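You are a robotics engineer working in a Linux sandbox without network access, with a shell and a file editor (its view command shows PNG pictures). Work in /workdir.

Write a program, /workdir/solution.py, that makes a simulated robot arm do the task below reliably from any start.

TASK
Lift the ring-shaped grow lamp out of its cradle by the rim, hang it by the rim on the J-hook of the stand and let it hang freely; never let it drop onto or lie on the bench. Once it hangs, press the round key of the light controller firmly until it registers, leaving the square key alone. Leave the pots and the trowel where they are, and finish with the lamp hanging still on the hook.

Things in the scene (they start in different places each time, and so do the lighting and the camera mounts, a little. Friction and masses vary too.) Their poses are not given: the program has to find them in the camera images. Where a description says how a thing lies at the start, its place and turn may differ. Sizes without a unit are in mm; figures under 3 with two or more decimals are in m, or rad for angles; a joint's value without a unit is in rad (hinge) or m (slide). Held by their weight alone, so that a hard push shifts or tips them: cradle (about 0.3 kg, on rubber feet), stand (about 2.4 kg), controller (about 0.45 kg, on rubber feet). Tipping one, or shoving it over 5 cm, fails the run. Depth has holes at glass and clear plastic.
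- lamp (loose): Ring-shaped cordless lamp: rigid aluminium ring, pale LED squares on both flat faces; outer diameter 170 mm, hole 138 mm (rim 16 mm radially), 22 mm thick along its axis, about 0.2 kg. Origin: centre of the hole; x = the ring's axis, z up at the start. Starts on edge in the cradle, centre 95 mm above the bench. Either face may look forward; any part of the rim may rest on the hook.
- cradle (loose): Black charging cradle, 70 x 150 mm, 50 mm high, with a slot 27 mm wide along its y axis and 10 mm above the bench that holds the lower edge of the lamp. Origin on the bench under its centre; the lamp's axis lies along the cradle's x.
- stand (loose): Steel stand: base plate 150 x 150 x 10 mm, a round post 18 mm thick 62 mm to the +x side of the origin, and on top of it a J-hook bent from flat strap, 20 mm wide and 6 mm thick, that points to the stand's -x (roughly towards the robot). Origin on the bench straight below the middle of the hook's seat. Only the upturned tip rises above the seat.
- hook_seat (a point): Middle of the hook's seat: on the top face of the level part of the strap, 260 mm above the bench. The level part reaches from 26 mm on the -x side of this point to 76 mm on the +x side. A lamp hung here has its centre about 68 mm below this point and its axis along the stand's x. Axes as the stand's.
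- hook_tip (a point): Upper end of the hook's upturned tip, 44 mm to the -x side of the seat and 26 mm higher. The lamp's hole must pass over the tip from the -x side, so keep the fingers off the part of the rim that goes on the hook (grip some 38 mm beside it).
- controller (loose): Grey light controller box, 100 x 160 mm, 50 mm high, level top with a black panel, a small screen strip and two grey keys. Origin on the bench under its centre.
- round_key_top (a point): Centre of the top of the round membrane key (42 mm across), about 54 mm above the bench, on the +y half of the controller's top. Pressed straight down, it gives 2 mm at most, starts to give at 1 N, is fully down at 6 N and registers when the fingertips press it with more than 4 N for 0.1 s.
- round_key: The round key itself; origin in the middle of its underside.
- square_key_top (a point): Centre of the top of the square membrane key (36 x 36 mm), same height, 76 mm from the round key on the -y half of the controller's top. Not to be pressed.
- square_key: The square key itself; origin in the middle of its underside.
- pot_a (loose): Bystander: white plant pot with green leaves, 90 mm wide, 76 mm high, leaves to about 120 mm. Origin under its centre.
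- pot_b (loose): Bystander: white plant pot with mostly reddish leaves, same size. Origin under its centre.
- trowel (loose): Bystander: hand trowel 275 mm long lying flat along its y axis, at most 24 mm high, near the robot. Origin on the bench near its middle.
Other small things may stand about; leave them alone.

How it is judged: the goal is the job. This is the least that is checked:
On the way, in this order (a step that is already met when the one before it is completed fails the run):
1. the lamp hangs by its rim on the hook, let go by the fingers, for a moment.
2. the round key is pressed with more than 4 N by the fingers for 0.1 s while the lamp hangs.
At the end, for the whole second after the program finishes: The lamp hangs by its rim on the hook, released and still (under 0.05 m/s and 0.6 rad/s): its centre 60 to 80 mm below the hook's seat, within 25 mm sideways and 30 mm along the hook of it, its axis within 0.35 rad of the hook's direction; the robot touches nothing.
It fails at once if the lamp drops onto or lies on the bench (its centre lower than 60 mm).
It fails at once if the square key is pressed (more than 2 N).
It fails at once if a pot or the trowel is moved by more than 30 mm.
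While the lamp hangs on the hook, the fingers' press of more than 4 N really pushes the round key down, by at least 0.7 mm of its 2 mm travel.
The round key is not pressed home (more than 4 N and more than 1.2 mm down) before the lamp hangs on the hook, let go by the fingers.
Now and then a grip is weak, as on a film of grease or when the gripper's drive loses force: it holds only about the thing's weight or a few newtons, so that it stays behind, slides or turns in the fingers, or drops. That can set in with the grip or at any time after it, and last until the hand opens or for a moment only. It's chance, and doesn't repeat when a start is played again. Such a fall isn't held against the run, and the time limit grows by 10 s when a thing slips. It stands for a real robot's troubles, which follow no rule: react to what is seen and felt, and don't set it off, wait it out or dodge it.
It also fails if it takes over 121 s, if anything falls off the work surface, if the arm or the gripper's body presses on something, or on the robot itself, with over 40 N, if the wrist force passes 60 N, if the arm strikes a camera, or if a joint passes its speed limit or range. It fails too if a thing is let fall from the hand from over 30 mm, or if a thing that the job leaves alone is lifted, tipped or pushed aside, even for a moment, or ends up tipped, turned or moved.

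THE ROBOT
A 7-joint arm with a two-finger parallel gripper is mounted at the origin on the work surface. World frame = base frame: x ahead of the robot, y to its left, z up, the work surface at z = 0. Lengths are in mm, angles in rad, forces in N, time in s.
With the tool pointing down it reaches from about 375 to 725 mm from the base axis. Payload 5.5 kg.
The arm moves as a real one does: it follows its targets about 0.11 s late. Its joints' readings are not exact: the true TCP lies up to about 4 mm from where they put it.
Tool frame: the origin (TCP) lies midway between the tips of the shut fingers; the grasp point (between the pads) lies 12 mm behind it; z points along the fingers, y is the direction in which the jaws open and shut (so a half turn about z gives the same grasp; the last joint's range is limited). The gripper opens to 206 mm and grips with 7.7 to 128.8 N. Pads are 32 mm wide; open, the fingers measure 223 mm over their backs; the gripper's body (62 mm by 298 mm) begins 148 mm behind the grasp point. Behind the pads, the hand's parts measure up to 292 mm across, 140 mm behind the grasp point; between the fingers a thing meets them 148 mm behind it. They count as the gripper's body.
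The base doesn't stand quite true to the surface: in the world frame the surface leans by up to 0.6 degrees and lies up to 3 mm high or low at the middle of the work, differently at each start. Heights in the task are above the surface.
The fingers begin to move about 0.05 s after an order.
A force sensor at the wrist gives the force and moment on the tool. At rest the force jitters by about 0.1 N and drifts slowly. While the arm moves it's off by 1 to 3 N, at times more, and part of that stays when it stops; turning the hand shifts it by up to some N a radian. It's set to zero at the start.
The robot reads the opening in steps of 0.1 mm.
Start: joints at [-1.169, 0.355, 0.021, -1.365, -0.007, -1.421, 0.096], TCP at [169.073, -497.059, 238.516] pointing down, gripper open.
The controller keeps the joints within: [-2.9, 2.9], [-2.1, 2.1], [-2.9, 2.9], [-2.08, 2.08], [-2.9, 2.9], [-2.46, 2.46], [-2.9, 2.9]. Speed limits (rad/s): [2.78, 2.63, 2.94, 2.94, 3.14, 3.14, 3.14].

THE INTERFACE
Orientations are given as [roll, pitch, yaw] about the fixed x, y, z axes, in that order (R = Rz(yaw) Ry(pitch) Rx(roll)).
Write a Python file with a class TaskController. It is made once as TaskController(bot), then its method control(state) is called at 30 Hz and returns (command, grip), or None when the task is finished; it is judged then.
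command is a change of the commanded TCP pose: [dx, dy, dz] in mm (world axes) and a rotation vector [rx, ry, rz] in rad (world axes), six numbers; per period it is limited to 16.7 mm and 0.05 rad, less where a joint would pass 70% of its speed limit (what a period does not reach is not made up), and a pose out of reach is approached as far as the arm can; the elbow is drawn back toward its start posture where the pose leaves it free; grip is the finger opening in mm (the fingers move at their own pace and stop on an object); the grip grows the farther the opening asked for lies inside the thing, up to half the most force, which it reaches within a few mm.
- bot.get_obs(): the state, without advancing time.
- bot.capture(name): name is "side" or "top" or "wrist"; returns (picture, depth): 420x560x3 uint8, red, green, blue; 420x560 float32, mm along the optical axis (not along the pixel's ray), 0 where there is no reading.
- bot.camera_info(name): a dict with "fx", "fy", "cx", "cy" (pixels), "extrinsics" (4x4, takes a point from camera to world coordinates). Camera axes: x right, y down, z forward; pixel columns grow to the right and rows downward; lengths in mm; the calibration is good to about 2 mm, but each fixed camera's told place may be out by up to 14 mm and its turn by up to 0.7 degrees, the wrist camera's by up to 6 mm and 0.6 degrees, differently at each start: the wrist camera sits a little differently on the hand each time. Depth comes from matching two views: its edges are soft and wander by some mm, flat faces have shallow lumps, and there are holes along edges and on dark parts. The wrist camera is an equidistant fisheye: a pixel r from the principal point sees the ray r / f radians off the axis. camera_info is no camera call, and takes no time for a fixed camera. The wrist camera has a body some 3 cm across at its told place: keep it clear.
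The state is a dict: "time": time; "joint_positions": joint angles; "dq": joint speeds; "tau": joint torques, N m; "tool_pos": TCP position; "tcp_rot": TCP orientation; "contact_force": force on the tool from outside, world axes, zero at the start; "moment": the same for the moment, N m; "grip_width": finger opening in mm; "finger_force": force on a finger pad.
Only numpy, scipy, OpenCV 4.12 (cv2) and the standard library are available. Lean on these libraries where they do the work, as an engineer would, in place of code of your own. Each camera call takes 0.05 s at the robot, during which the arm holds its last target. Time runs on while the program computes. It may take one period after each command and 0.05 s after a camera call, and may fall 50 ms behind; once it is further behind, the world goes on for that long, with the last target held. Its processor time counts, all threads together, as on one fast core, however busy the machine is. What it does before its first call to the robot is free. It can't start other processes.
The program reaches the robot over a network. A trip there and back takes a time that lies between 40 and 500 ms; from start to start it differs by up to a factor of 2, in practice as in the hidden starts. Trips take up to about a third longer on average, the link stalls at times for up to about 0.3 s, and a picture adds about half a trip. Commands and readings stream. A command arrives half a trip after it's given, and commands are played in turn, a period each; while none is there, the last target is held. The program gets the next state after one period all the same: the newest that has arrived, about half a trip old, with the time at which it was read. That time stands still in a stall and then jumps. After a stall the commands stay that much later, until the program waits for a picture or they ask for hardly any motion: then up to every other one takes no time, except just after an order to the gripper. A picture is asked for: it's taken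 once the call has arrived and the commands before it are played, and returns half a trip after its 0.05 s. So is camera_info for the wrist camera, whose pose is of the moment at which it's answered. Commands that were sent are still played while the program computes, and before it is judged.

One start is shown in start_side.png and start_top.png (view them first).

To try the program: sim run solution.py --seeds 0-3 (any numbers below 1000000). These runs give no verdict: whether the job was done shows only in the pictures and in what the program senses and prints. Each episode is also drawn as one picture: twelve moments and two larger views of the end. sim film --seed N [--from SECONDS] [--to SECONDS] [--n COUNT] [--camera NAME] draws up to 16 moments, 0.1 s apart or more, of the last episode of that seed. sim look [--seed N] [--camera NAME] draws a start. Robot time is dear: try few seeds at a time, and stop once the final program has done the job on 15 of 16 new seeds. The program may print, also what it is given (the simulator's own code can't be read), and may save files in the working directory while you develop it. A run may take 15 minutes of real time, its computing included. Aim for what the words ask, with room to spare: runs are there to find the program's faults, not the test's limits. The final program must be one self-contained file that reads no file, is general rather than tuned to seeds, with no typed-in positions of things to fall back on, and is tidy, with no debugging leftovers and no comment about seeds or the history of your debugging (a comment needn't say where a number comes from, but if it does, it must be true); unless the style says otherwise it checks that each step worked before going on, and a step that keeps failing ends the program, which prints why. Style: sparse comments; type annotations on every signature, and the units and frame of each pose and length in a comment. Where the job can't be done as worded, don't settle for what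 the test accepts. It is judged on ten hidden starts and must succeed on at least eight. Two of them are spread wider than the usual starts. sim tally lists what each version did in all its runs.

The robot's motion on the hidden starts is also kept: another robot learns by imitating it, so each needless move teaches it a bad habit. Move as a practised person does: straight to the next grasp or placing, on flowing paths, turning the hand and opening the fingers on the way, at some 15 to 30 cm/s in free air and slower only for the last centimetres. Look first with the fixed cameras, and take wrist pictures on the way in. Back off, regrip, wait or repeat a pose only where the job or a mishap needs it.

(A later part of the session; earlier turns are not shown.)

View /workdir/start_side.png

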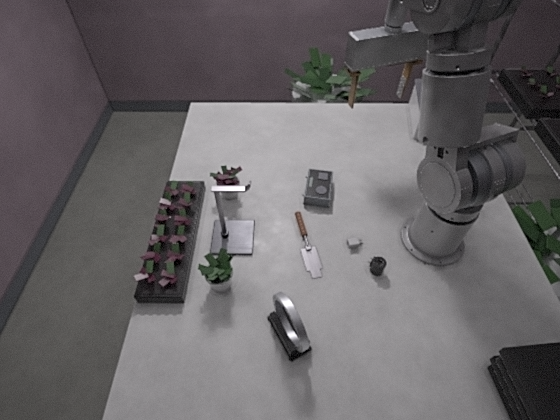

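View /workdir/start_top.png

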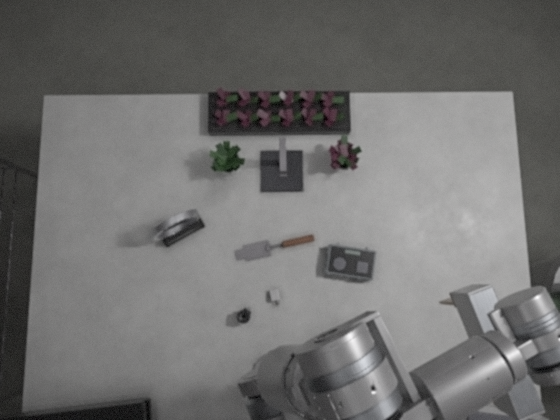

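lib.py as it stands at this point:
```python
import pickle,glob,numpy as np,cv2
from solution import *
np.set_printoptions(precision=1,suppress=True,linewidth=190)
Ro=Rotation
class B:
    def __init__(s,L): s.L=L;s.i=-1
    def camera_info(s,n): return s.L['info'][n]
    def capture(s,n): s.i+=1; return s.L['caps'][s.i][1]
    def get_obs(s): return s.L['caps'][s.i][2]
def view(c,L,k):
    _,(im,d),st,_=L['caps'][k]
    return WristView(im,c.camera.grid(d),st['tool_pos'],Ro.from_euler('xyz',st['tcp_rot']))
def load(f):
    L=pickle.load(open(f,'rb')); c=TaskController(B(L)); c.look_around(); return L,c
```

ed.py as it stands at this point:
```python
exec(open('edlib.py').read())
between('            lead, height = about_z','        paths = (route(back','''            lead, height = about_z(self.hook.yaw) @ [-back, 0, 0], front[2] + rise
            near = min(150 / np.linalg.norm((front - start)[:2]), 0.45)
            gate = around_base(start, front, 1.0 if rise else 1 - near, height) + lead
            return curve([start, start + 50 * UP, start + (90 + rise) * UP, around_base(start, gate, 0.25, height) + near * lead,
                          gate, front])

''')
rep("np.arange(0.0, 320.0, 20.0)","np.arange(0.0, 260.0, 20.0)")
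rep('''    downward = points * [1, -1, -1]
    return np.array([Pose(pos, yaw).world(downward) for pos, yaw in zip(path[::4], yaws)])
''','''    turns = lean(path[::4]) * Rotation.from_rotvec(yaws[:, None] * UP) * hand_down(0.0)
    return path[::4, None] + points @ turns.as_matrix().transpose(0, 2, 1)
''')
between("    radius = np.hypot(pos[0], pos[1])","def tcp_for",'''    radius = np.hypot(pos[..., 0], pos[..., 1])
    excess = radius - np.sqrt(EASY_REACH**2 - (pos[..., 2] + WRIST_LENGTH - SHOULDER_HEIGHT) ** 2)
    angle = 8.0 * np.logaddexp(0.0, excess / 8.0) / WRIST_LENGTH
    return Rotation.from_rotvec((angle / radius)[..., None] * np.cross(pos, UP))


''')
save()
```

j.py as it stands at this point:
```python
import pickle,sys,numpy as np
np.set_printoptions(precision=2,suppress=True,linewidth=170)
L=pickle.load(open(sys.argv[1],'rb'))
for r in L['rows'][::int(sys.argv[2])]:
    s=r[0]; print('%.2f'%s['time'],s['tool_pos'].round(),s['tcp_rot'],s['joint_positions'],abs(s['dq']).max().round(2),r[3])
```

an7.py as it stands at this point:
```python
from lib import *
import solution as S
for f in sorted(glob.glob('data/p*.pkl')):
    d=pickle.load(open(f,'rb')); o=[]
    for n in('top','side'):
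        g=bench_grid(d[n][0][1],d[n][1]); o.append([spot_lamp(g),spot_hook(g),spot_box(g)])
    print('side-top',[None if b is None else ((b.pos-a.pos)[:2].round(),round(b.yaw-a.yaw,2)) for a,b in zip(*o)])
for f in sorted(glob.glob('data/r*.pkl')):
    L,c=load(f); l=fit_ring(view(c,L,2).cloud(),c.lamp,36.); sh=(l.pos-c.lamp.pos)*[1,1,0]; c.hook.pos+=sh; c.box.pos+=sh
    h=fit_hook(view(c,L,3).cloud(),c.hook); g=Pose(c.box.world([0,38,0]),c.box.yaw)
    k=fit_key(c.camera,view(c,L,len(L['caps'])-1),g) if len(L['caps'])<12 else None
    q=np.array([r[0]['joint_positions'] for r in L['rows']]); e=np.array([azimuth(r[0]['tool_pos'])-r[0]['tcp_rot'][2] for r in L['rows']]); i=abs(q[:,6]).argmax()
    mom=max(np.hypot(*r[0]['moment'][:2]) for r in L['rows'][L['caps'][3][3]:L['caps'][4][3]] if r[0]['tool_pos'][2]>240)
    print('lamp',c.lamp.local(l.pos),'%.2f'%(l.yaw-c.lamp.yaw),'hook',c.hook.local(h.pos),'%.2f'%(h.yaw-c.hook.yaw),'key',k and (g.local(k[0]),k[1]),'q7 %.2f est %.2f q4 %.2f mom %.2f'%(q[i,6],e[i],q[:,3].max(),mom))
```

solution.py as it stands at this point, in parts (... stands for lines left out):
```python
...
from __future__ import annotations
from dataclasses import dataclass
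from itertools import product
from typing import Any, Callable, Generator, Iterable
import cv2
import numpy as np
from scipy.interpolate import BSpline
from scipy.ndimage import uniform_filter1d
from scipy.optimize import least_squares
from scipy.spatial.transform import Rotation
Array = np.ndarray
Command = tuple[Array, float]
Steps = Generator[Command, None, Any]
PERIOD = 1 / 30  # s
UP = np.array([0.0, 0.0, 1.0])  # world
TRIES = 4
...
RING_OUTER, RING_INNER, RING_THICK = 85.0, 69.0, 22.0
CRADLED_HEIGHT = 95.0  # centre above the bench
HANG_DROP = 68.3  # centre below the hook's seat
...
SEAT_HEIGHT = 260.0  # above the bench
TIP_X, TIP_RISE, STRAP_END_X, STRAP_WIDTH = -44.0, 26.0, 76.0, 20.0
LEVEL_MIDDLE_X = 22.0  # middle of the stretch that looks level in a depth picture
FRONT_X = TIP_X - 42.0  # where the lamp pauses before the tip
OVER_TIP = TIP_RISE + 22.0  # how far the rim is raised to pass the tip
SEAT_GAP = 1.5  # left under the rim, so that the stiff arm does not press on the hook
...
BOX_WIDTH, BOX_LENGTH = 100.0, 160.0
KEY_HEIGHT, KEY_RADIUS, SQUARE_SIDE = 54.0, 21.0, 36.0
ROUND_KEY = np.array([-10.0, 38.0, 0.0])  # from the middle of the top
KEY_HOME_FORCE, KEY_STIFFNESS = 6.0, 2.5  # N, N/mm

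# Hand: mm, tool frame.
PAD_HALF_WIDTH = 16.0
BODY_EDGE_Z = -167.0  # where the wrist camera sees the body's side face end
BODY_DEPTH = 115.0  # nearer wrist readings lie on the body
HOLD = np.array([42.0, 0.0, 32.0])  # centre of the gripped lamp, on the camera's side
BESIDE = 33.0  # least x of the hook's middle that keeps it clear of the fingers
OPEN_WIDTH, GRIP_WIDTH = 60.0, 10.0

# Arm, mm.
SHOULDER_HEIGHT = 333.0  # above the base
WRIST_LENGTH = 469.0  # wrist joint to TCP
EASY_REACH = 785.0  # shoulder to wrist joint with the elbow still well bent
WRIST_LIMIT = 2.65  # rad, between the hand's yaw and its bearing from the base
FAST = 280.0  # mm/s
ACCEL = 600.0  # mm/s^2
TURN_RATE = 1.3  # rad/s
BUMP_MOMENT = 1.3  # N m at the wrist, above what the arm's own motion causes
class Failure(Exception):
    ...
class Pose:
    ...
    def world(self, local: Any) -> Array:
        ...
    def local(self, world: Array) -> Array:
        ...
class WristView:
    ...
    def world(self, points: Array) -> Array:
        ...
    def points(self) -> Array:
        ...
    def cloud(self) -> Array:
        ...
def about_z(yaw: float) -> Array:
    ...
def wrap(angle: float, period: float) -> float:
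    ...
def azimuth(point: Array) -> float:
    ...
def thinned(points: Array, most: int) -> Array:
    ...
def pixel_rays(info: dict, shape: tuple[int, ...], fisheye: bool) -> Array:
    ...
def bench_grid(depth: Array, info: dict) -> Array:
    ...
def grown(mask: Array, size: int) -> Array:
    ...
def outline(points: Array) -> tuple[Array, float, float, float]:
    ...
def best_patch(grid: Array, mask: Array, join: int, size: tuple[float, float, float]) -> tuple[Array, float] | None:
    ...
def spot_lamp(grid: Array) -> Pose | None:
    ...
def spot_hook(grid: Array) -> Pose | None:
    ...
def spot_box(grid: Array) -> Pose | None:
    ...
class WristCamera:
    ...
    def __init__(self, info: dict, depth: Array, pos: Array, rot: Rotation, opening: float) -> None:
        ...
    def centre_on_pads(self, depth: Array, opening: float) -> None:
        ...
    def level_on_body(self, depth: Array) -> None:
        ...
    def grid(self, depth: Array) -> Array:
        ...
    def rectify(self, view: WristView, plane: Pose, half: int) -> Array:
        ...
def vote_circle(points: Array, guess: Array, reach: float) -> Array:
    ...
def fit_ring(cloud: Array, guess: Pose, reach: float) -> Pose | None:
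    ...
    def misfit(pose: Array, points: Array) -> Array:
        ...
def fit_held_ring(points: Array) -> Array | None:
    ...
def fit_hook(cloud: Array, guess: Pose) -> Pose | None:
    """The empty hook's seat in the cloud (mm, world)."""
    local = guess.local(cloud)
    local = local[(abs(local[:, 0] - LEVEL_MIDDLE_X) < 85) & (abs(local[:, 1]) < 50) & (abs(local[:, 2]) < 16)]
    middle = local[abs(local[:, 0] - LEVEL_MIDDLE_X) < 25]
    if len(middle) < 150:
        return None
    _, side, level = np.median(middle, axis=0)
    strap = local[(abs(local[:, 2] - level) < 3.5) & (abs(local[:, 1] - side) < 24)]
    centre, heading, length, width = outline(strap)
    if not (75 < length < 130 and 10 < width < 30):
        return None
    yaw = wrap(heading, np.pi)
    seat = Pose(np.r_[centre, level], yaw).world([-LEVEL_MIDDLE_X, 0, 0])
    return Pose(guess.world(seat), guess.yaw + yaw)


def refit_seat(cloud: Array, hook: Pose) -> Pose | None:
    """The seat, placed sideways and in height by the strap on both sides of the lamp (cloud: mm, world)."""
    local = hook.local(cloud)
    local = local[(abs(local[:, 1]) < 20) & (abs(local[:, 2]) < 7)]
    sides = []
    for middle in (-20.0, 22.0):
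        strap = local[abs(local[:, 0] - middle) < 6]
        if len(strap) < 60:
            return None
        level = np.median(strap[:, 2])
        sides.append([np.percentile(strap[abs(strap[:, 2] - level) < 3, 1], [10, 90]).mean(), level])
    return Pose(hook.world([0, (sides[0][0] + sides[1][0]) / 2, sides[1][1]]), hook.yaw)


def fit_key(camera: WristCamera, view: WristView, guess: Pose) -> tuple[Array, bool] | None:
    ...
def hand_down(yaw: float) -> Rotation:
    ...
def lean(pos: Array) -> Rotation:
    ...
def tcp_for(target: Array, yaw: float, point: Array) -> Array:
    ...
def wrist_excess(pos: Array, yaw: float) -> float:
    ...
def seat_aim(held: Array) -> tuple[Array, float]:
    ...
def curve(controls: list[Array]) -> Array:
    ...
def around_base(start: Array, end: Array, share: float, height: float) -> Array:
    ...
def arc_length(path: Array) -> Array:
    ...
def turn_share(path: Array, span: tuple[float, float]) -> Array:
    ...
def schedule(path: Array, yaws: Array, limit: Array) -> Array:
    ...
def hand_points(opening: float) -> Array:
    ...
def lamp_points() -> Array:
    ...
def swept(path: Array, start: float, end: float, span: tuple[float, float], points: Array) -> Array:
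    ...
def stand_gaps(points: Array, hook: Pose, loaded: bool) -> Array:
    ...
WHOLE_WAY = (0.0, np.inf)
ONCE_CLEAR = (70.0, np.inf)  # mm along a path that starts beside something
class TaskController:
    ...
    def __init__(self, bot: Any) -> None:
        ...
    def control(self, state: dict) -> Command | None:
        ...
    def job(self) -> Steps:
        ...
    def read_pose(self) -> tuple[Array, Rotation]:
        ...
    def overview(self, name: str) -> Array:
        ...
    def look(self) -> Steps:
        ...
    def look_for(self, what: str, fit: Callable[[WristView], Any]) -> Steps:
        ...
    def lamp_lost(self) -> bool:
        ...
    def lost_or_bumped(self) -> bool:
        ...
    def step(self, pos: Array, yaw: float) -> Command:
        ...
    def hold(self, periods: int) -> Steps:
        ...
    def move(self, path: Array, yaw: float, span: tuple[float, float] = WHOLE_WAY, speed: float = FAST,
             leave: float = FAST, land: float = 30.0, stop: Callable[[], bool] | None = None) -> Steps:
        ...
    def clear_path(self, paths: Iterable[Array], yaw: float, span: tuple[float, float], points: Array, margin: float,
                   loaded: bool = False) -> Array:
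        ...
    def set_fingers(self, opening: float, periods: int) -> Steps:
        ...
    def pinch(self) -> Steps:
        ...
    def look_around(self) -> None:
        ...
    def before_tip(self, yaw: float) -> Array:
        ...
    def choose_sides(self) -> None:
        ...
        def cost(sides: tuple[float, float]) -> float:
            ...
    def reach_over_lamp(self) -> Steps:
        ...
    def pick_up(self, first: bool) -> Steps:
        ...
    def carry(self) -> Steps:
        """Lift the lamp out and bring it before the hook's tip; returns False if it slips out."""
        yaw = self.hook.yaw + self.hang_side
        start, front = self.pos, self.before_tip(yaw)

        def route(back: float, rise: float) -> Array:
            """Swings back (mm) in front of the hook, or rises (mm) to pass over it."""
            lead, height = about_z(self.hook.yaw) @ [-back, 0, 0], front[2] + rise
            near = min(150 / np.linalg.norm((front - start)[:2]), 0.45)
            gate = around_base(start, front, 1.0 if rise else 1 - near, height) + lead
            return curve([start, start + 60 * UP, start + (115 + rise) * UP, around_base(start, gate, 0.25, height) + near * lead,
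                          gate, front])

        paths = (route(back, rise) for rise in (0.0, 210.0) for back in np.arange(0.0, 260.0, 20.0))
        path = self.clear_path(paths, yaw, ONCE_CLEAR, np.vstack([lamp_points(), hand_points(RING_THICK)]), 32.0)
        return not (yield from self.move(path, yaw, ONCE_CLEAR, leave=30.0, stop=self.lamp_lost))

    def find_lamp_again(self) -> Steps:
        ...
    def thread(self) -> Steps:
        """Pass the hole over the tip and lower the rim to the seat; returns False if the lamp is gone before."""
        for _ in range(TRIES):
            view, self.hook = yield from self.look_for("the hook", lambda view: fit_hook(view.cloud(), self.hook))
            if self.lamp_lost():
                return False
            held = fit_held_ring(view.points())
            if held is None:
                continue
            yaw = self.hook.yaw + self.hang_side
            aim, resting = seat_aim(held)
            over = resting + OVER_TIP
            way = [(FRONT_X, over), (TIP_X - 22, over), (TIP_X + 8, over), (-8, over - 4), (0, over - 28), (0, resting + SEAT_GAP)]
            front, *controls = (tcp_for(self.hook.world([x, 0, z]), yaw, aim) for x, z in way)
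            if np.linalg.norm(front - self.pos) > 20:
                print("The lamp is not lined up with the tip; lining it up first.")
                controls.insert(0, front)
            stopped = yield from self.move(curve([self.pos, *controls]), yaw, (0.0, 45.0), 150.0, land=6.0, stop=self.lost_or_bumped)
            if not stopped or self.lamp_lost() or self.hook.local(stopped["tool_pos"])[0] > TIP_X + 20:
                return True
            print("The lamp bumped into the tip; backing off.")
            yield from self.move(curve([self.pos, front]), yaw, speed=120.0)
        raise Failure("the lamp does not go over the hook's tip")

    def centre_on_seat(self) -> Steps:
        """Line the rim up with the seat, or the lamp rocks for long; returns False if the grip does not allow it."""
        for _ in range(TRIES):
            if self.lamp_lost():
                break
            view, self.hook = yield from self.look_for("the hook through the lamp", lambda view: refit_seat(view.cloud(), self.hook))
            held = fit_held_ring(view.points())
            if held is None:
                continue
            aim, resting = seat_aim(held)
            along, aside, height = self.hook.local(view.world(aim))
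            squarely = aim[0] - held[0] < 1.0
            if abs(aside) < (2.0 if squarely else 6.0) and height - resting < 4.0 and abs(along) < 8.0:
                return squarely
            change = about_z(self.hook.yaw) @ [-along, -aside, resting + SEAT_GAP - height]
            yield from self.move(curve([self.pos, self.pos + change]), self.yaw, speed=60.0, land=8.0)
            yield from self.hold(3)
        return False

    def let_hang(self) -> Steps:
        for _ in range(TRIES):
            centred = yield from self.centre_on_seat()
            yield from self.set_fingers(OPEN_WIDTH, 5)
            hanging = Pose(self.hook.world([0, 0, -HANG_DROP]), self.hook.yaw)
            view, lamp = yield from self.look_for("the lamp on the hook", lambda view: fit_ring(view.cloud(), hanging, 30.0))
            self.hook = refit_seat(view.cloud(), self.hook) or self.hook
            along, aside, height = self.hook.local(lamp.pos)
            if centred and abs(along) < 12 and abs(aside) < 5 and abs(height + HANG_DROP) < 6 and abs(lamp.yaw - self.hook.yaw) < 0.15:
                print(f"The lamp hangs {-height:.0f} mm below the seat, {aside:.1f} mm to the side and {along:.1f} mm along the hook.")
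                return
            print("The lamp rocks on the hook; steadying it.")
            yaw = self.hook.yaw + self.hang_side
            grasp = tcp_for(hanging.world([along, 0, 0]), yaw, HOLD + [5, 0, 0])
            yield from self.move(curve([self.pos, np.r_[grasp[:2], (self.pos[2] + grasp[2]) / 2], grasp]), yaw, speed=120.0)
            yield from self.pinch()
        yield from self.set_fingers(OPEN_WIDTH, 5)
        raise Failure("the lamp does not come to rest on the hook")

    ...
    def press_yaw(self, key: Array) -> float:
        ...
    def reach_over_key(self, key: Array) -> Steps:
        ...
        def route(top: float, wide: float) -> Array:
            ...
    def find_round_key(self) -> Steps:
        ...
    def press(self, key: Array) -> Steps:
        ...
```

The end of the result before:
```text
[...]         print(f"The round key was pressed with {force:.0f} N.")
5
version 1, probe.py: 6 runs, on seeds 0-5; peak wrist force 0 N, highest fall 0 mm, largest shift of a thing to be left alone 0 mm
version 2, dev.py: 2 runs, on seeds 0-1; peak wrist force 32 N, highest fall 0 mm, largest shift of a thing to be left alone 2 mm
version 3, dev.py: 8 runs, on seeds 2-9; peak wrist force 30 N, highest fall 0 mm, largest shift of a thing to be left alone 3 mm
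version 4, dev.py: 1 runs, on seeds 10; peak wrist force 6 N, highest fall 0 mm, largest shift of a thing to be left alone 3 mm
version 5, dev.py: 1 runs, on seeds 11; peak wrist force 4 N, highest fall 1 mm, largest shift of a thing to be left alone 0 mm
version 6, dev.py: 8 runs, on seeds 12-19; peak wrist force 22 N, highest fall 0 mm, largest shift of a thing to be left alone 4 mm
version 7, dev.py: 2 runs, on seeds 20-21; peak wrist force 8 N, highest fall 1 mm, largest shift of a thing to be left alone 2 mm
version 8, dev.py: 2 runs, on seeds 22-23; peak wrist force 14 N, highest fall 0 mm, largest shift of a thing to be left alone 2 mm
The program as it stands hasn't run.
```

```bash
cd /workdir; cat > an8.py <<'E'
from lib import *
import sys
for f in sorted(glob.glob(sys.argv[1])):
    L,c=load(f); l=fit_ring(view(c,L,2).cloud(),c.lamp,54.); rows=L['rows']
    i=[k for k,r in enumerate(rows) if r[0]['finger_force']>0][0]; s0=rows[i-1][0]; out=[]
    for r in rows[i-1:]:
        s=r[0]; R=Ro.from_euler('xyz',s['tcp_rot']); R0=Ro.from_euler('xyz',s0['tcp_rot'])
        if s['tool_pos'][2]>s0['tool_pos'][2]+42: break
        bottom=l.local(s['tool_pos']+R.apply([42,0,100])); m=about_z(l.yaw).T@(s['moment']-s0['moment'])
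        out.append([s['time']-s0['time'],s['tool_pos'][2]-s0['tool_pos'][2],bottom[0],bottom[1],m[1]*10,m[2]*10,1000*(wrap(s['tcp_rot'][2]-l.yaw+np.pi/2,np.pi))])
    o=np.array(out); print(f[6:11],'axial at pinch %.1f min %.1f max %.1f'%(o[0,2],o[:,2].min(),o[:,2].max()),'| My',o[:,4].min().round(1),o[:,4].max().round(1),'yawerr mrad',o[0,6].round(), '| axial',o[::3,2],'My',o[::3,4])
E
python3 an8.py 'data/r2[12]*.pkl'; sim film --seed 19 --from 3.5 --to 7.5 --n 16 --camera wrist
```

```text
21205 axial at pinch 0.4 min -6.3 max 0.4 | My -5.3 1.9 yawerr mrad 1.0 | axial [ 0.4  0.2  0.2  0.2  0.2 -0.6 -5.5 -5.4 -3.9] My [ 0.   1.3  1.3  1.3  1.2 -3.  -1.2 -0.2 -0.4]
21249 axial at pinch -0.8 min -1.3 max 1.4 | My -5.2 0.4 yawerr mrad 4.0 | axial [-0.8 -0.7 -0.   0.3  0.3  1.   0.5 -1.3 -1.1] My [ 0.  -0.1 -0.3 -0.3 -0.1  0.2 -0.3 -0.  -0.3]
21613 axial at pinch -0.1 min -4.3 max -0.1 | My -6.6 0.1 yawerr mrad -7.0 | axial [-0.1 -0.3 -0.5 -0.7 -0.7 -0.7 -1.7 -4.3 -3.5] My [ 0.  -2.4 -4.4 -6.3 -5.5 -1.2 -0.6 -4.8 -0.6]
21615 axial at pinch -1.5 min -2.6 max 1.5 | My -2.7 6.1 yawerr mrad 4.0 | axial [-1.5 -2.  -1.7 -1.2 -0.6  1.5 -0.4 -2.6 -2.3] My [ 0.  -2.1  3.2  1.5  0.3  1.4  0.3 -2.1 -0.2]
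21617 axial at pinch 0.7 min -5.5 max 0.7 | My -3.8 1.4 yawerr mrad 3.0 | axial [ 0.7  0.5  0.5  0.4  0.4  0.4 -3.1 -5.5 -3.1] My [ 0.  -0.1 -0.6 -0.9 -1.1 -1.  -3.8 -1.9 -0.7]
21621 axial at pinch 0.3 min -1.1 max 0.4 | My -0.8 2.1 yawerr mrad 4.0 | axial [ 0.3  0.3  0.1 -0.5 -0.2  0.4  0.2  0.1  0.1 -1.  -0.9] My [ 0.  -0.4 -0.3  0.3 -0.1  2.1 -0.1  0.1 -0.3 -0.1 -0.2]
21637 axial at pinch -1.3 min -2.8 max 1.2 | My -3.5 6.3 yawerr mrad 1.0 | axial [-1.3 -2.5 -2.5 -1.4 -0.7 -0.2  0.6  0.1 -2.3 -2.1] My [ 0.  -1.1  4.   0.1 -0.1  0.3  6.3 -0.2  0.4 -0.2]
21644 axial at pinch -0.7 min -0.7 max 1.8 | My -1.8 0.9 yawerr mrad 0.0 | axial [-0.7 -0.2 -0.2 -0.1  0.   0.5  1.8 -0.  -0.7 -0.6] My [ 0.  -0.2  0.1  0.  -0.   0.4  0.6  0.4 -0.1 -0.5]
21651 axial at pinch -1.6 min -1.8 max 1.1 | My -2.9 2.4 yawerr mrad -2.0 | axial [-1.6 -1.5 -0.8 -0.3  0.4  0.7 -1.4 -1.7] My [ 0.  -0.3 -0.3 -0.2  0.3 -0.4  0.1 -0.1]
21654 axial at pinch -0.4 min -3.0 max 0.1 | My -6.4 5.5 yawerr mrad -1.0 | axial [-0.4 -0.7 -0.8 -0.9 -0.8 -0.6 -0.1 -2.5 -2.8 -2.5] My [ 0.  -3.5 -6.  -6.3 -4.6  0.9 -0.9  0.6 -0.2 -0.4]
22130 axial at pinch -2.0 min -2.1 max 1.8 | My -1.2 5.3 yawerr mrad 0.0 | axial [-2.  -1.9 -0.9 -0.3 -0.   0.9  1.2 -1.3 -1.6] My [ 0.  -0.3 -0.5 -0.4 -0.1  5.3 -0.6 -0.1 -0.7]
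22133 axial at pinch 0.1 min -5.0 max 0.1 | My -2.2 0.0 yawerr mrad -1.0 | axial [ 0.1 -0.2 -0.2 -0.3 -0.8 -0.7 -3.3 -4.7 -2.7] My [ 0.  -1.7 -1.7 -0.9 -0.6 -0.5 -0.5 -1.2 -0.7]
22162 axial at pinch -1.4 min -1.4 max 3.3 | My -2.0 0.1 yawerr mrad 0.0 | axial [-1.4 -1.1 -0.6 -0.2  0.3  1.   0.2  0.2  2.2  3.1] My [ 0.  -0.1 -0.3 -0.1 -0.1 -0.7 -0.3 -0.3 -0.1 -0.8]
22164 axial at pinch -0.3 min -3.5 max -0.3 | My -11.4 0.4 yawerr mrad -0.0 | axial [-0.3 -0.8 -0.9 -0.9 -1.  -1.  -1.2 -0.9 -1.2 -2.9 -3.3] My [  0.   -3.9  -6.6  -8.3 -11.4 -10.8  -0.2   0.1  -0.4  -0.4  -0.9]
picture: /workdir/pics/part_1_19.png
```

```bash
cd /workdir; cat > ed.py <<'E'
exec(open('edlib.py').read())
rep("ONCE_CLEAR, leave=30.0, stop","ONCE_CLEAR, leave=7.0, stop")
rep("HOLD = np.array([42.0","HOLD = np.array([44.0")
rep('''    centre, heading, length, width = outline(strap)
''','''    if len(strap) < 150:
        return None
    centre, heading, length, width = outline(strap)
''')
rep("level = np.median(strap[:, 2])\n        sides","level = np.sort(strap[:, 2])[len(strap) // 2]\n        sides")
rep('''            stopped = yield from self.move(curve([self.pos, *controls]), yaw, (0.0, 45.0), 150.0, land=6.0, stop=self.lost_or_bumped)
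''','''            path = curve([self.pos, *controls])
            stopped = yield from self.move(path, yaw, (0.0, 45.0), 150.0, land=6.0, stop=self.lost_or_bumped)
''')
rep('''                print("The lamp is not lined up with the tip; lining it up first.")
                controls.insert(0, front)
''','''                controls.insert(0, front)  # line up before advancing
''')
rep('''            if centred and abs(along) < 12 and abs(aside) < 5 and abs(height + HANG_DROP) < 6 and abs(lamp.yaw - self.hook.yaw) < 0.15:
                print(f"The lamp hangs {-height:.0f} mm below the seat, {aside:.1f} mm to the side and {along:.1f} mm along the hook.")
''','''            seated = abs(along) < 12 and abs(height + HANG_DROP) < 6 and abs(lamp.yaw - self.hook.yaw) < 0.15
            if centred and seated and abs(aside) < 5:
                print(f"The lamp hangs {-height:.0f} mm below the seat, {aside:.1f} mm aside, {along:.1f} mm along the hook.")
''')
rep('''self.look_for("the hook through the lamp", lambda''','''self.look_for("the seat", lambda''')
rep('''            return curve([start, start + 60 * UP, start + (115 + rise) * UP, around_base(start, gate, 0.25, height) + near * lead,
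                          gate, front])
''','''            onward = around_base(start, gate, 0.25, height) + near * lead
            return curve([start, start + 60 * UP, start + (115 + rise) * UP, onward, gate, front])
''')
save()
E
python3 ed.py; awk 'length>128' solution.py; mkdir -p old; mv data/r*.pkl old/; cat solution.py devtail.py > dev.py; sim run dev.py --seeds 10,13,20,21 || echo; python3 an8.py 'data/r*.pkl'; sim tally | tail -2
```

```text
            way = [(FRONT_X, over), (TIP_X - 22, over), (TIP_X + 8, over), (-8, over - 4), (0, over - 28), (0, resting + SEAT_GAP)]
seed 10: ran (18.74 s)
  peaks (forces smoothed over 0.04 s; joint_speed as a share of its limit): {'wrist_N': 16.62, 'joint_speed': 0.58}
  printed:
    The lamp hangs 69 mm below the seat, 1.5 mm aside, 0.2 mm along the hook.
    The round key was pressed with 12 N.
    log /workdir/data/r22287_477.pkl
seed 13: ran (20.73 s)
  peaks (forces smoothed over 0.04 s; joint_speed as a share of its limit): {'wrist_N': 11.27, 'joint_speed': 0.31}
  printed:
    The lamp hangs 69 mm below the seat, -0.2 mm aside, -0.5 mm along the hook.
    The round key was pressed with 9 N.
    log /workdir/data/r22288_479.pkl
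seed 20: ran (21.67 s)
  peaks (forces smoothed over 0.04 s; joint_speed as a share of its limit): {'wrist_N': 20.6, 'joint_speed': 0.29}
  printed:
    The lamp hangs 69 mm below the seat, 2.2 mm aside, -0.3 mm along the hook.
    The round key was pressed with 11 N.
    log /workdir/data/r22292_476.pkl
seed 21: ran (20.95 s)
  peaks (forces smoothed over 0.04 s; joint_speed as a share of its limit): {'wrist_N': 15.79, 'joint_speed': 0.41}
  printed:
    The lamp hangs 68 mm below the seat, -0.1 mm aside, -4.0 mm along the hook.
    The round key was pressed with 12 N.
    log /workdir/data/r22288_480.pkl
seed 10 drawn, picture: /workdir/pics/film_34_10.png
seed 13 drawn, picture: /workdir/pics/film_34_13.png
seed 20 drawn, picture: /workdir/pics/film_34_20.png
seed 21 drawn, picture: /workdir/pics/film_34_21.png
4 run
22287 axial at pinch 0.4 min -5.5 max 0.4 | My -4.4 0.8 yawerr mrad 0.0 | axial [ 0.4  0.3  0.2  0.3  0.3  0.2  0.1 -4.1 -5.5 -4.4] My [ 0.   0.4  0.3  0.2  0.2  0.3 -2.3 -4.4 -2.1 -0.4]
22288 axial at pinch 0.7 min -4.3 max 0.7 | My -3.0 1.0 yawerr mrad 0.0 | axial [ 0.7  0.5  0.5  0.5  0.5  0.4  0.2 -2.9 -4.3 -3.1] My [ 0.  -0.4 -0.7 -1.2 -2.1  0.4 -0.6 -0.1 -2.3 -0.2]
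22288 axial at pinch 0.2 min -4.7 max 0.2 | My -4.3 0.0 yawerr mrad -1.0 | axial [ 0.2 -0.   0.2  0.1 -0.1 -0.2 -0.6 -3.7 -4.6 -3.3] My [ 0.  -2.2 -0.4 -1.6 -2.4 -0.8 -4.3 -3.3 -2.2 -0.3]
22292 axial at pinch -1.9 min -2.4 max 2.3 | My -3.8 2.7 yawerr mrad 1.0 | axial [-1.9 -1.9 -0.9 -0.2 -0.   1.   2.2 -0.1 -2.1 -2. ] My [ 0.  -0.2 -0.4 -0.2 -0.   0.1  1.2 -0.3 -0.2 -0.6]
version 9, dev.py: 4 runs, on seeds 10,13,20-21; peak wrist force 21 N, highest fall 0 mm, largest shift of a thing to be left alone 3 mm
The program as it stands hasn't run.
```

View /workdir/pics/film_34_20.png

```bash
cd /workdir; python3 pl.py data/r22292_476.pkl; python3 j.py data/r22287_477.pkl 6 | awk '{print}' | sed -n '1,200p' | awk -F']' '{split($4,a," "); if (a[1]>1.0) print}'
```

View /workdir/pics/plot.png

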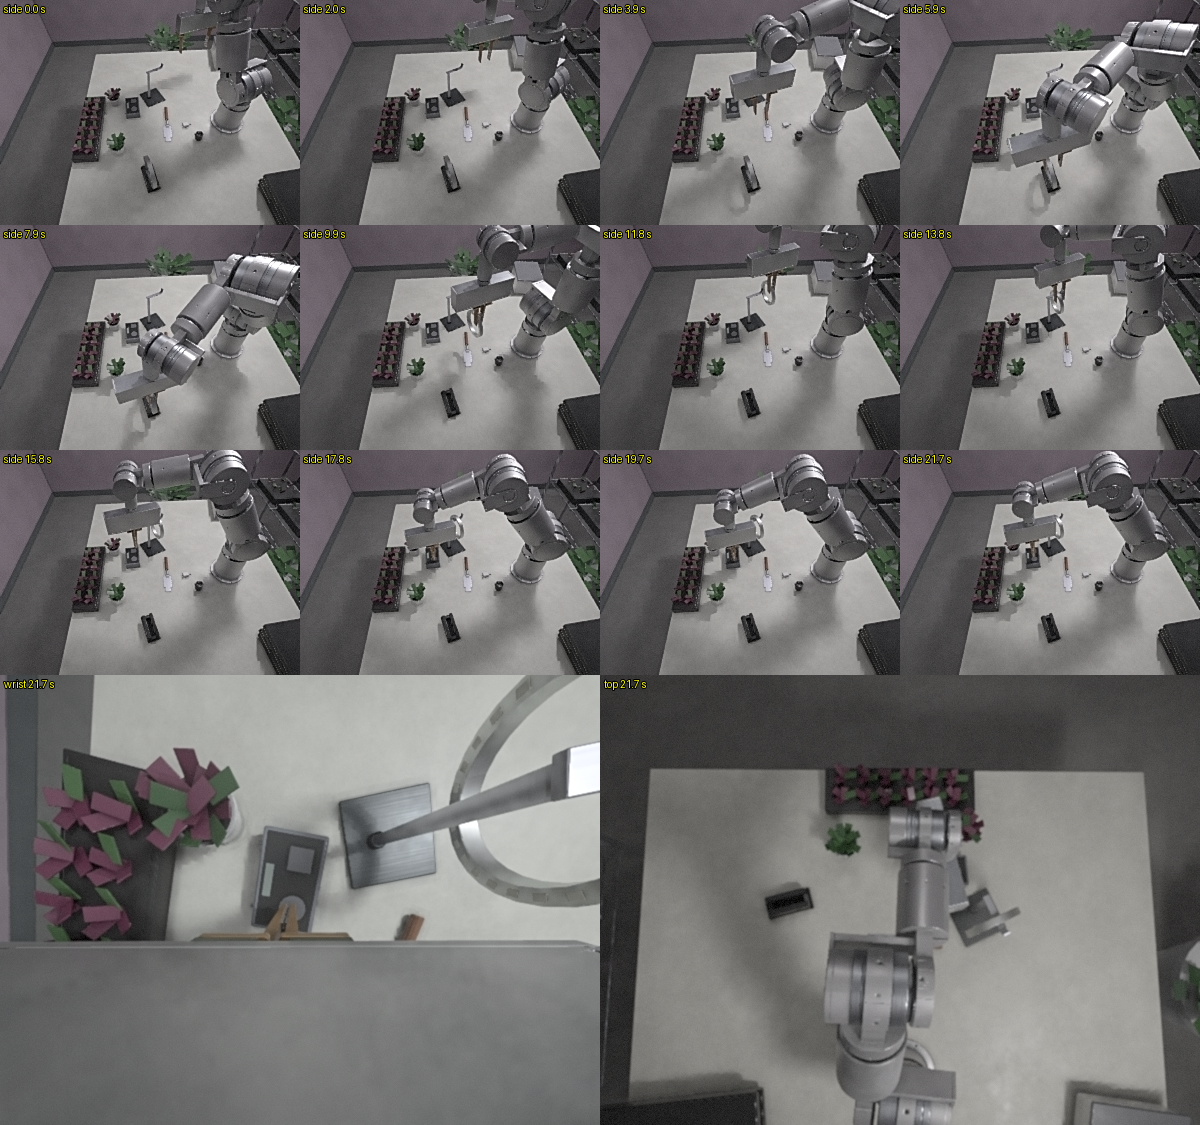

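```text
1.72 [ 243. -452.  239.] [ 3.14  0.   -1.43] [-1.    0.33  0.02 -1.4  -0.01 -1.41  0.44] 1.52 pick_up/reach_over_lamp/move
1.93 [ 293. -420.  240.] [ 3.14 -0.   -1.66] [-0.88  0.33  0.01 -1.4  -0.01 -1.41  0.8 ] 1.79 pick_up/reach_over_lamp/move
2.12 [ 339. -394.  241.] [-3.14 -0.01 -1.91] [-0.77  0.34 -0.   -1.38 -0.   -1.41  1.14] 1.78 pick_up/reach_over_lamp/move
2.33 [ 390. -364.  241.] [-3.13 -0.   -2.15] [-0.66  0.37 -0.01 -1.34  0.   -1.42  1.48] 1.44 pick_up/reach_over_lamp/move
```

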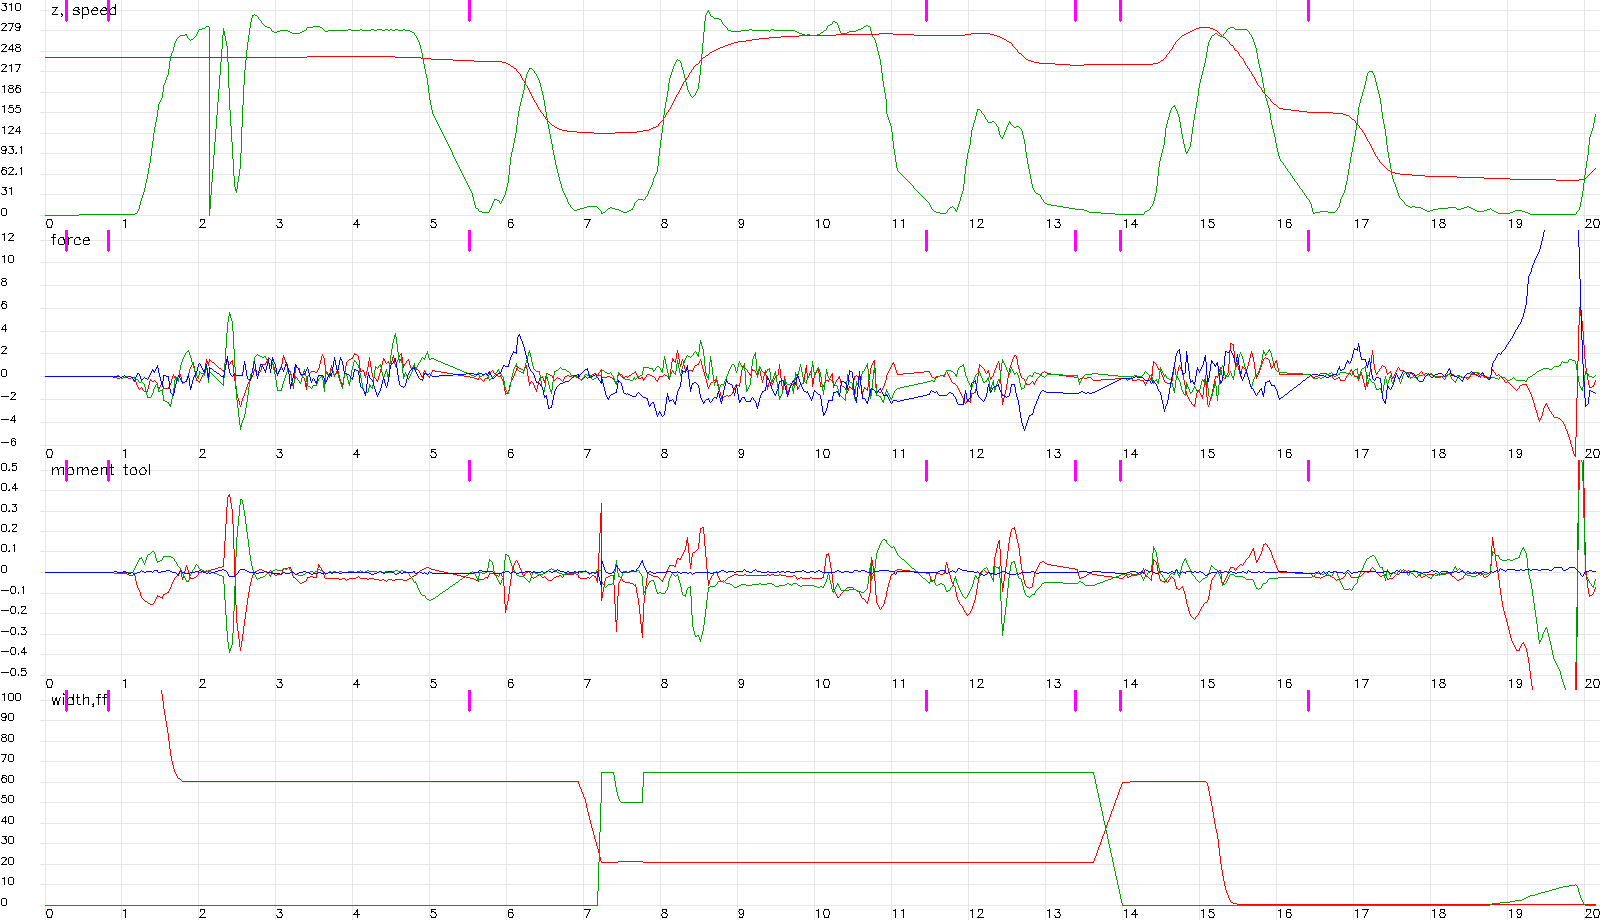

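```bash
cd /workdir; python3 - <<'E'
exec(open('edlib.py').read())
rep("ONCE_CLEAR, leave=7.0, stop","ONCE_CLEAR, leave=20.0, stop")
rep('''            way = [(FRONT_X, over), (TIP_X - 22, over), (TIP_X + 8, over), (-8, over - 4), (0, over - 28), (0, resting + SEAT_GAP)]
''','''            way = [(FRONT_X, over), (TIP_X - 22, over), (TIP_X + 8, over),  # x and z: mm, seat frame
                   (-8, over - 4), (0, over - 28), (0, resting + SEAT_GAP)]
''')
save()
import pickle,glob,numpy as np
for f in sorted(glob.glob('old/r*.pkl')+glob.glob('data/r*.pkl')):
    rows=pickle.load(open(f,'rb'))['rows']
    ev=[(round(r[0]['time'],2),round(r[0]['finger_force']),round(r[0]['grip_width'],1),r[3].split('/')[0]) for k,r in enumerate(rows) if r[0]['finger_force']<62 and 15<r[0]['grip_width']<22.5 and all(x[2]<11 for x in rows[max(0,k-14):k+1])]
    if len(ev)>1: print(f,ev[:2],ev[-1],len(ev))
E
sim run solution.py --seeds 100-107
```

```text
data/r22288_479.pkl [(5.85, 17, 21.8, 'carry'), (5.88, 12, 21.8, 'carry')] (13.37, 0, 15.5, 'find_round_key') 10
data/r22292_476.pkl [(7.42, 56, 21.0, 'carry'), (7.45, 52, 21.1, 'carry')] (15.3, 0, 15.5, 'find_round_key') 13
old/r20647_2619.pkl [(4.9, 4, 21.9, 'pick_up'), (11.99, 0, 21.8, 'press_key')] (12.02, 0, 15.5, 'press_key') 3
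old/r20649_2618.pkl [(14.08, 0, 21.8, 'press_key'), (14.11, 0, 15.5, 'press_key')] (14.11, 0, 15.5, 'press_key') 2
old/r20855_5471.pkl [(11.72, 0, 21.8, 'press_key'), (11.74, 0, 15.5, 'press_key')] (11.74, 0, 15.5, 'press_key') 2
old/r20864_5477.pkl [(4.94, 48, 21.2, 'carry'), (4.98, 11, 21.8, 'carry')] (11.87, 0, 17.7, 'press_key') 15
old/r21249_14164.pkl [(8.1, 36, 21.2, 'carry'), (8.13, 16, 21.6, 'carry')] (8.21, 13, 21.9, 'carry') 4
old/r22133_26321.pkl [(5.66, 32, 21.7, 'carry'), (5.69, 24, 21.8, 'carry')] (11.7, 22, 21.8, 'let_hang') 168
old/r22162_28881.pkl [(7.62, 0, 18.9, 'carry'), (7.65, 0, 15.3, 'carry')] (7.65, 0, 15.3, 'carry') 2
old/r22164_28879.pkl [(5.88, 19, 21.4, 'carry'), (6.48, 0, 20.4, 'carry')] (11.22, 16, 21.7, 'carry') 11
seed 100: ran (21.51 s)
  peaks (forces smoothed over 0.04 s; joint_speed as a share of its limit): {'wrist_N': 10.22, 'joint_speed': 0.54}
  printed:
    The lamp hangs 69 mm below the seat, 0.0 mm aside, 0.3 mm along the hook.
    The round key was pressed with 9 N.
seed 101: ran (20.07 s)
  peaks (forces smoothed over 0.04 s; joint_speed as a share of its limit): {'wrist_N': 14.38, 'joint_speed': 0.33}
  printed:
    The lamp hangs 69 mm below the seat, 0.8 mm aside, -1.0 mm along the hook.
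    The round key was pressed with 12 N.
seed 102: ran (19.77 s)
  peaks (forces smoothed over 0.04 s; joint_speed as a share of its limit): {'wrist_N': 19.28, 'joint_speed': 0.27}
  printed:
    The lamp hangs 69 mm below the seat, 2.0 mm aside, 0.2 mm along the hook.
    The round key was pressed with 16 N.
seed 103: ran (21.76 s)
  peaks (forces smoothed over 0.04 s; joint_speed as a share of its limit): {'wrist_N': 12.57, 'joint_speed': 0.27}
  printed:
    The lamp hangs 68 mm below the seat, 2.6 mm aside, -1.7 mm along the hook.
    The round key was pressed with 12 N.
seed 104: ran (22.31 s)
  peaks (forces smoothed over 0.04 s; joint_speed as a share of its limit): {'wrist_N': 14.8, 'joint_speed': 0.26}
  printed:
    The lamp hangs 69 mm below the seat, 2.9 mm aside, -0.1 mm along the hook.
    The round key was pressed with 10 N.
seed 105: ran (20.87 s)
  peaks (forces smoothed over 0.04 s; joint_speed as a share of its limit): {'wrist_N': 28.39, 'joint_speed': 0.27}
  printed:
    The lamp hangs 69 mm below the seat, 0.6 mm aside, -0.7 mm along the hook.
    The round key was pressed with 16 N.
seed 106: ran (20.77 s)
  peaks (forces smoothed over 0.04 s; joint_speed as a share of its limit): {'wrist_N': 13.35, 'joint_speed': 0.28}
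  printed:
    The lamp hangs 68 mm below the seat, 3.3 mm aside, -4.5 mm along the hook.
    The round key was pressed with 12 N.
seed 107: ran (18.46 s)
  peaks (forces smoothed over 0.04 s; joint_speed as a share of its limit): {'wrist_N': 14.29, 'joint_speed': 0.2}
  printed:
    The lamp hangs 69 mm below the seat, 2.0 mm aside, -0.3 mm along the hook.
    The round key was pressed with 9 N.
seed 100 drawn, picture: /workdir/pics/film_42_100.png
seed 101 drawn, picture: /workdir/pics/film_42_101.png
seed 102 drawn, picture: /workdir/pics/film_42_102.png
seed 103 drawn, picture: /workdir/pics/film_42_103.png
seed 104 drawn, picture: /workdir/pics/film_42_104.png
seed 105 drawn, picture: /workdir/pics/film_42_105.png
seed 106 drawn, picture: /workdir/pics/film_42_106.png
seed 107 drawn, picture: /workdir/pics/film_42_107.png
8 run
```

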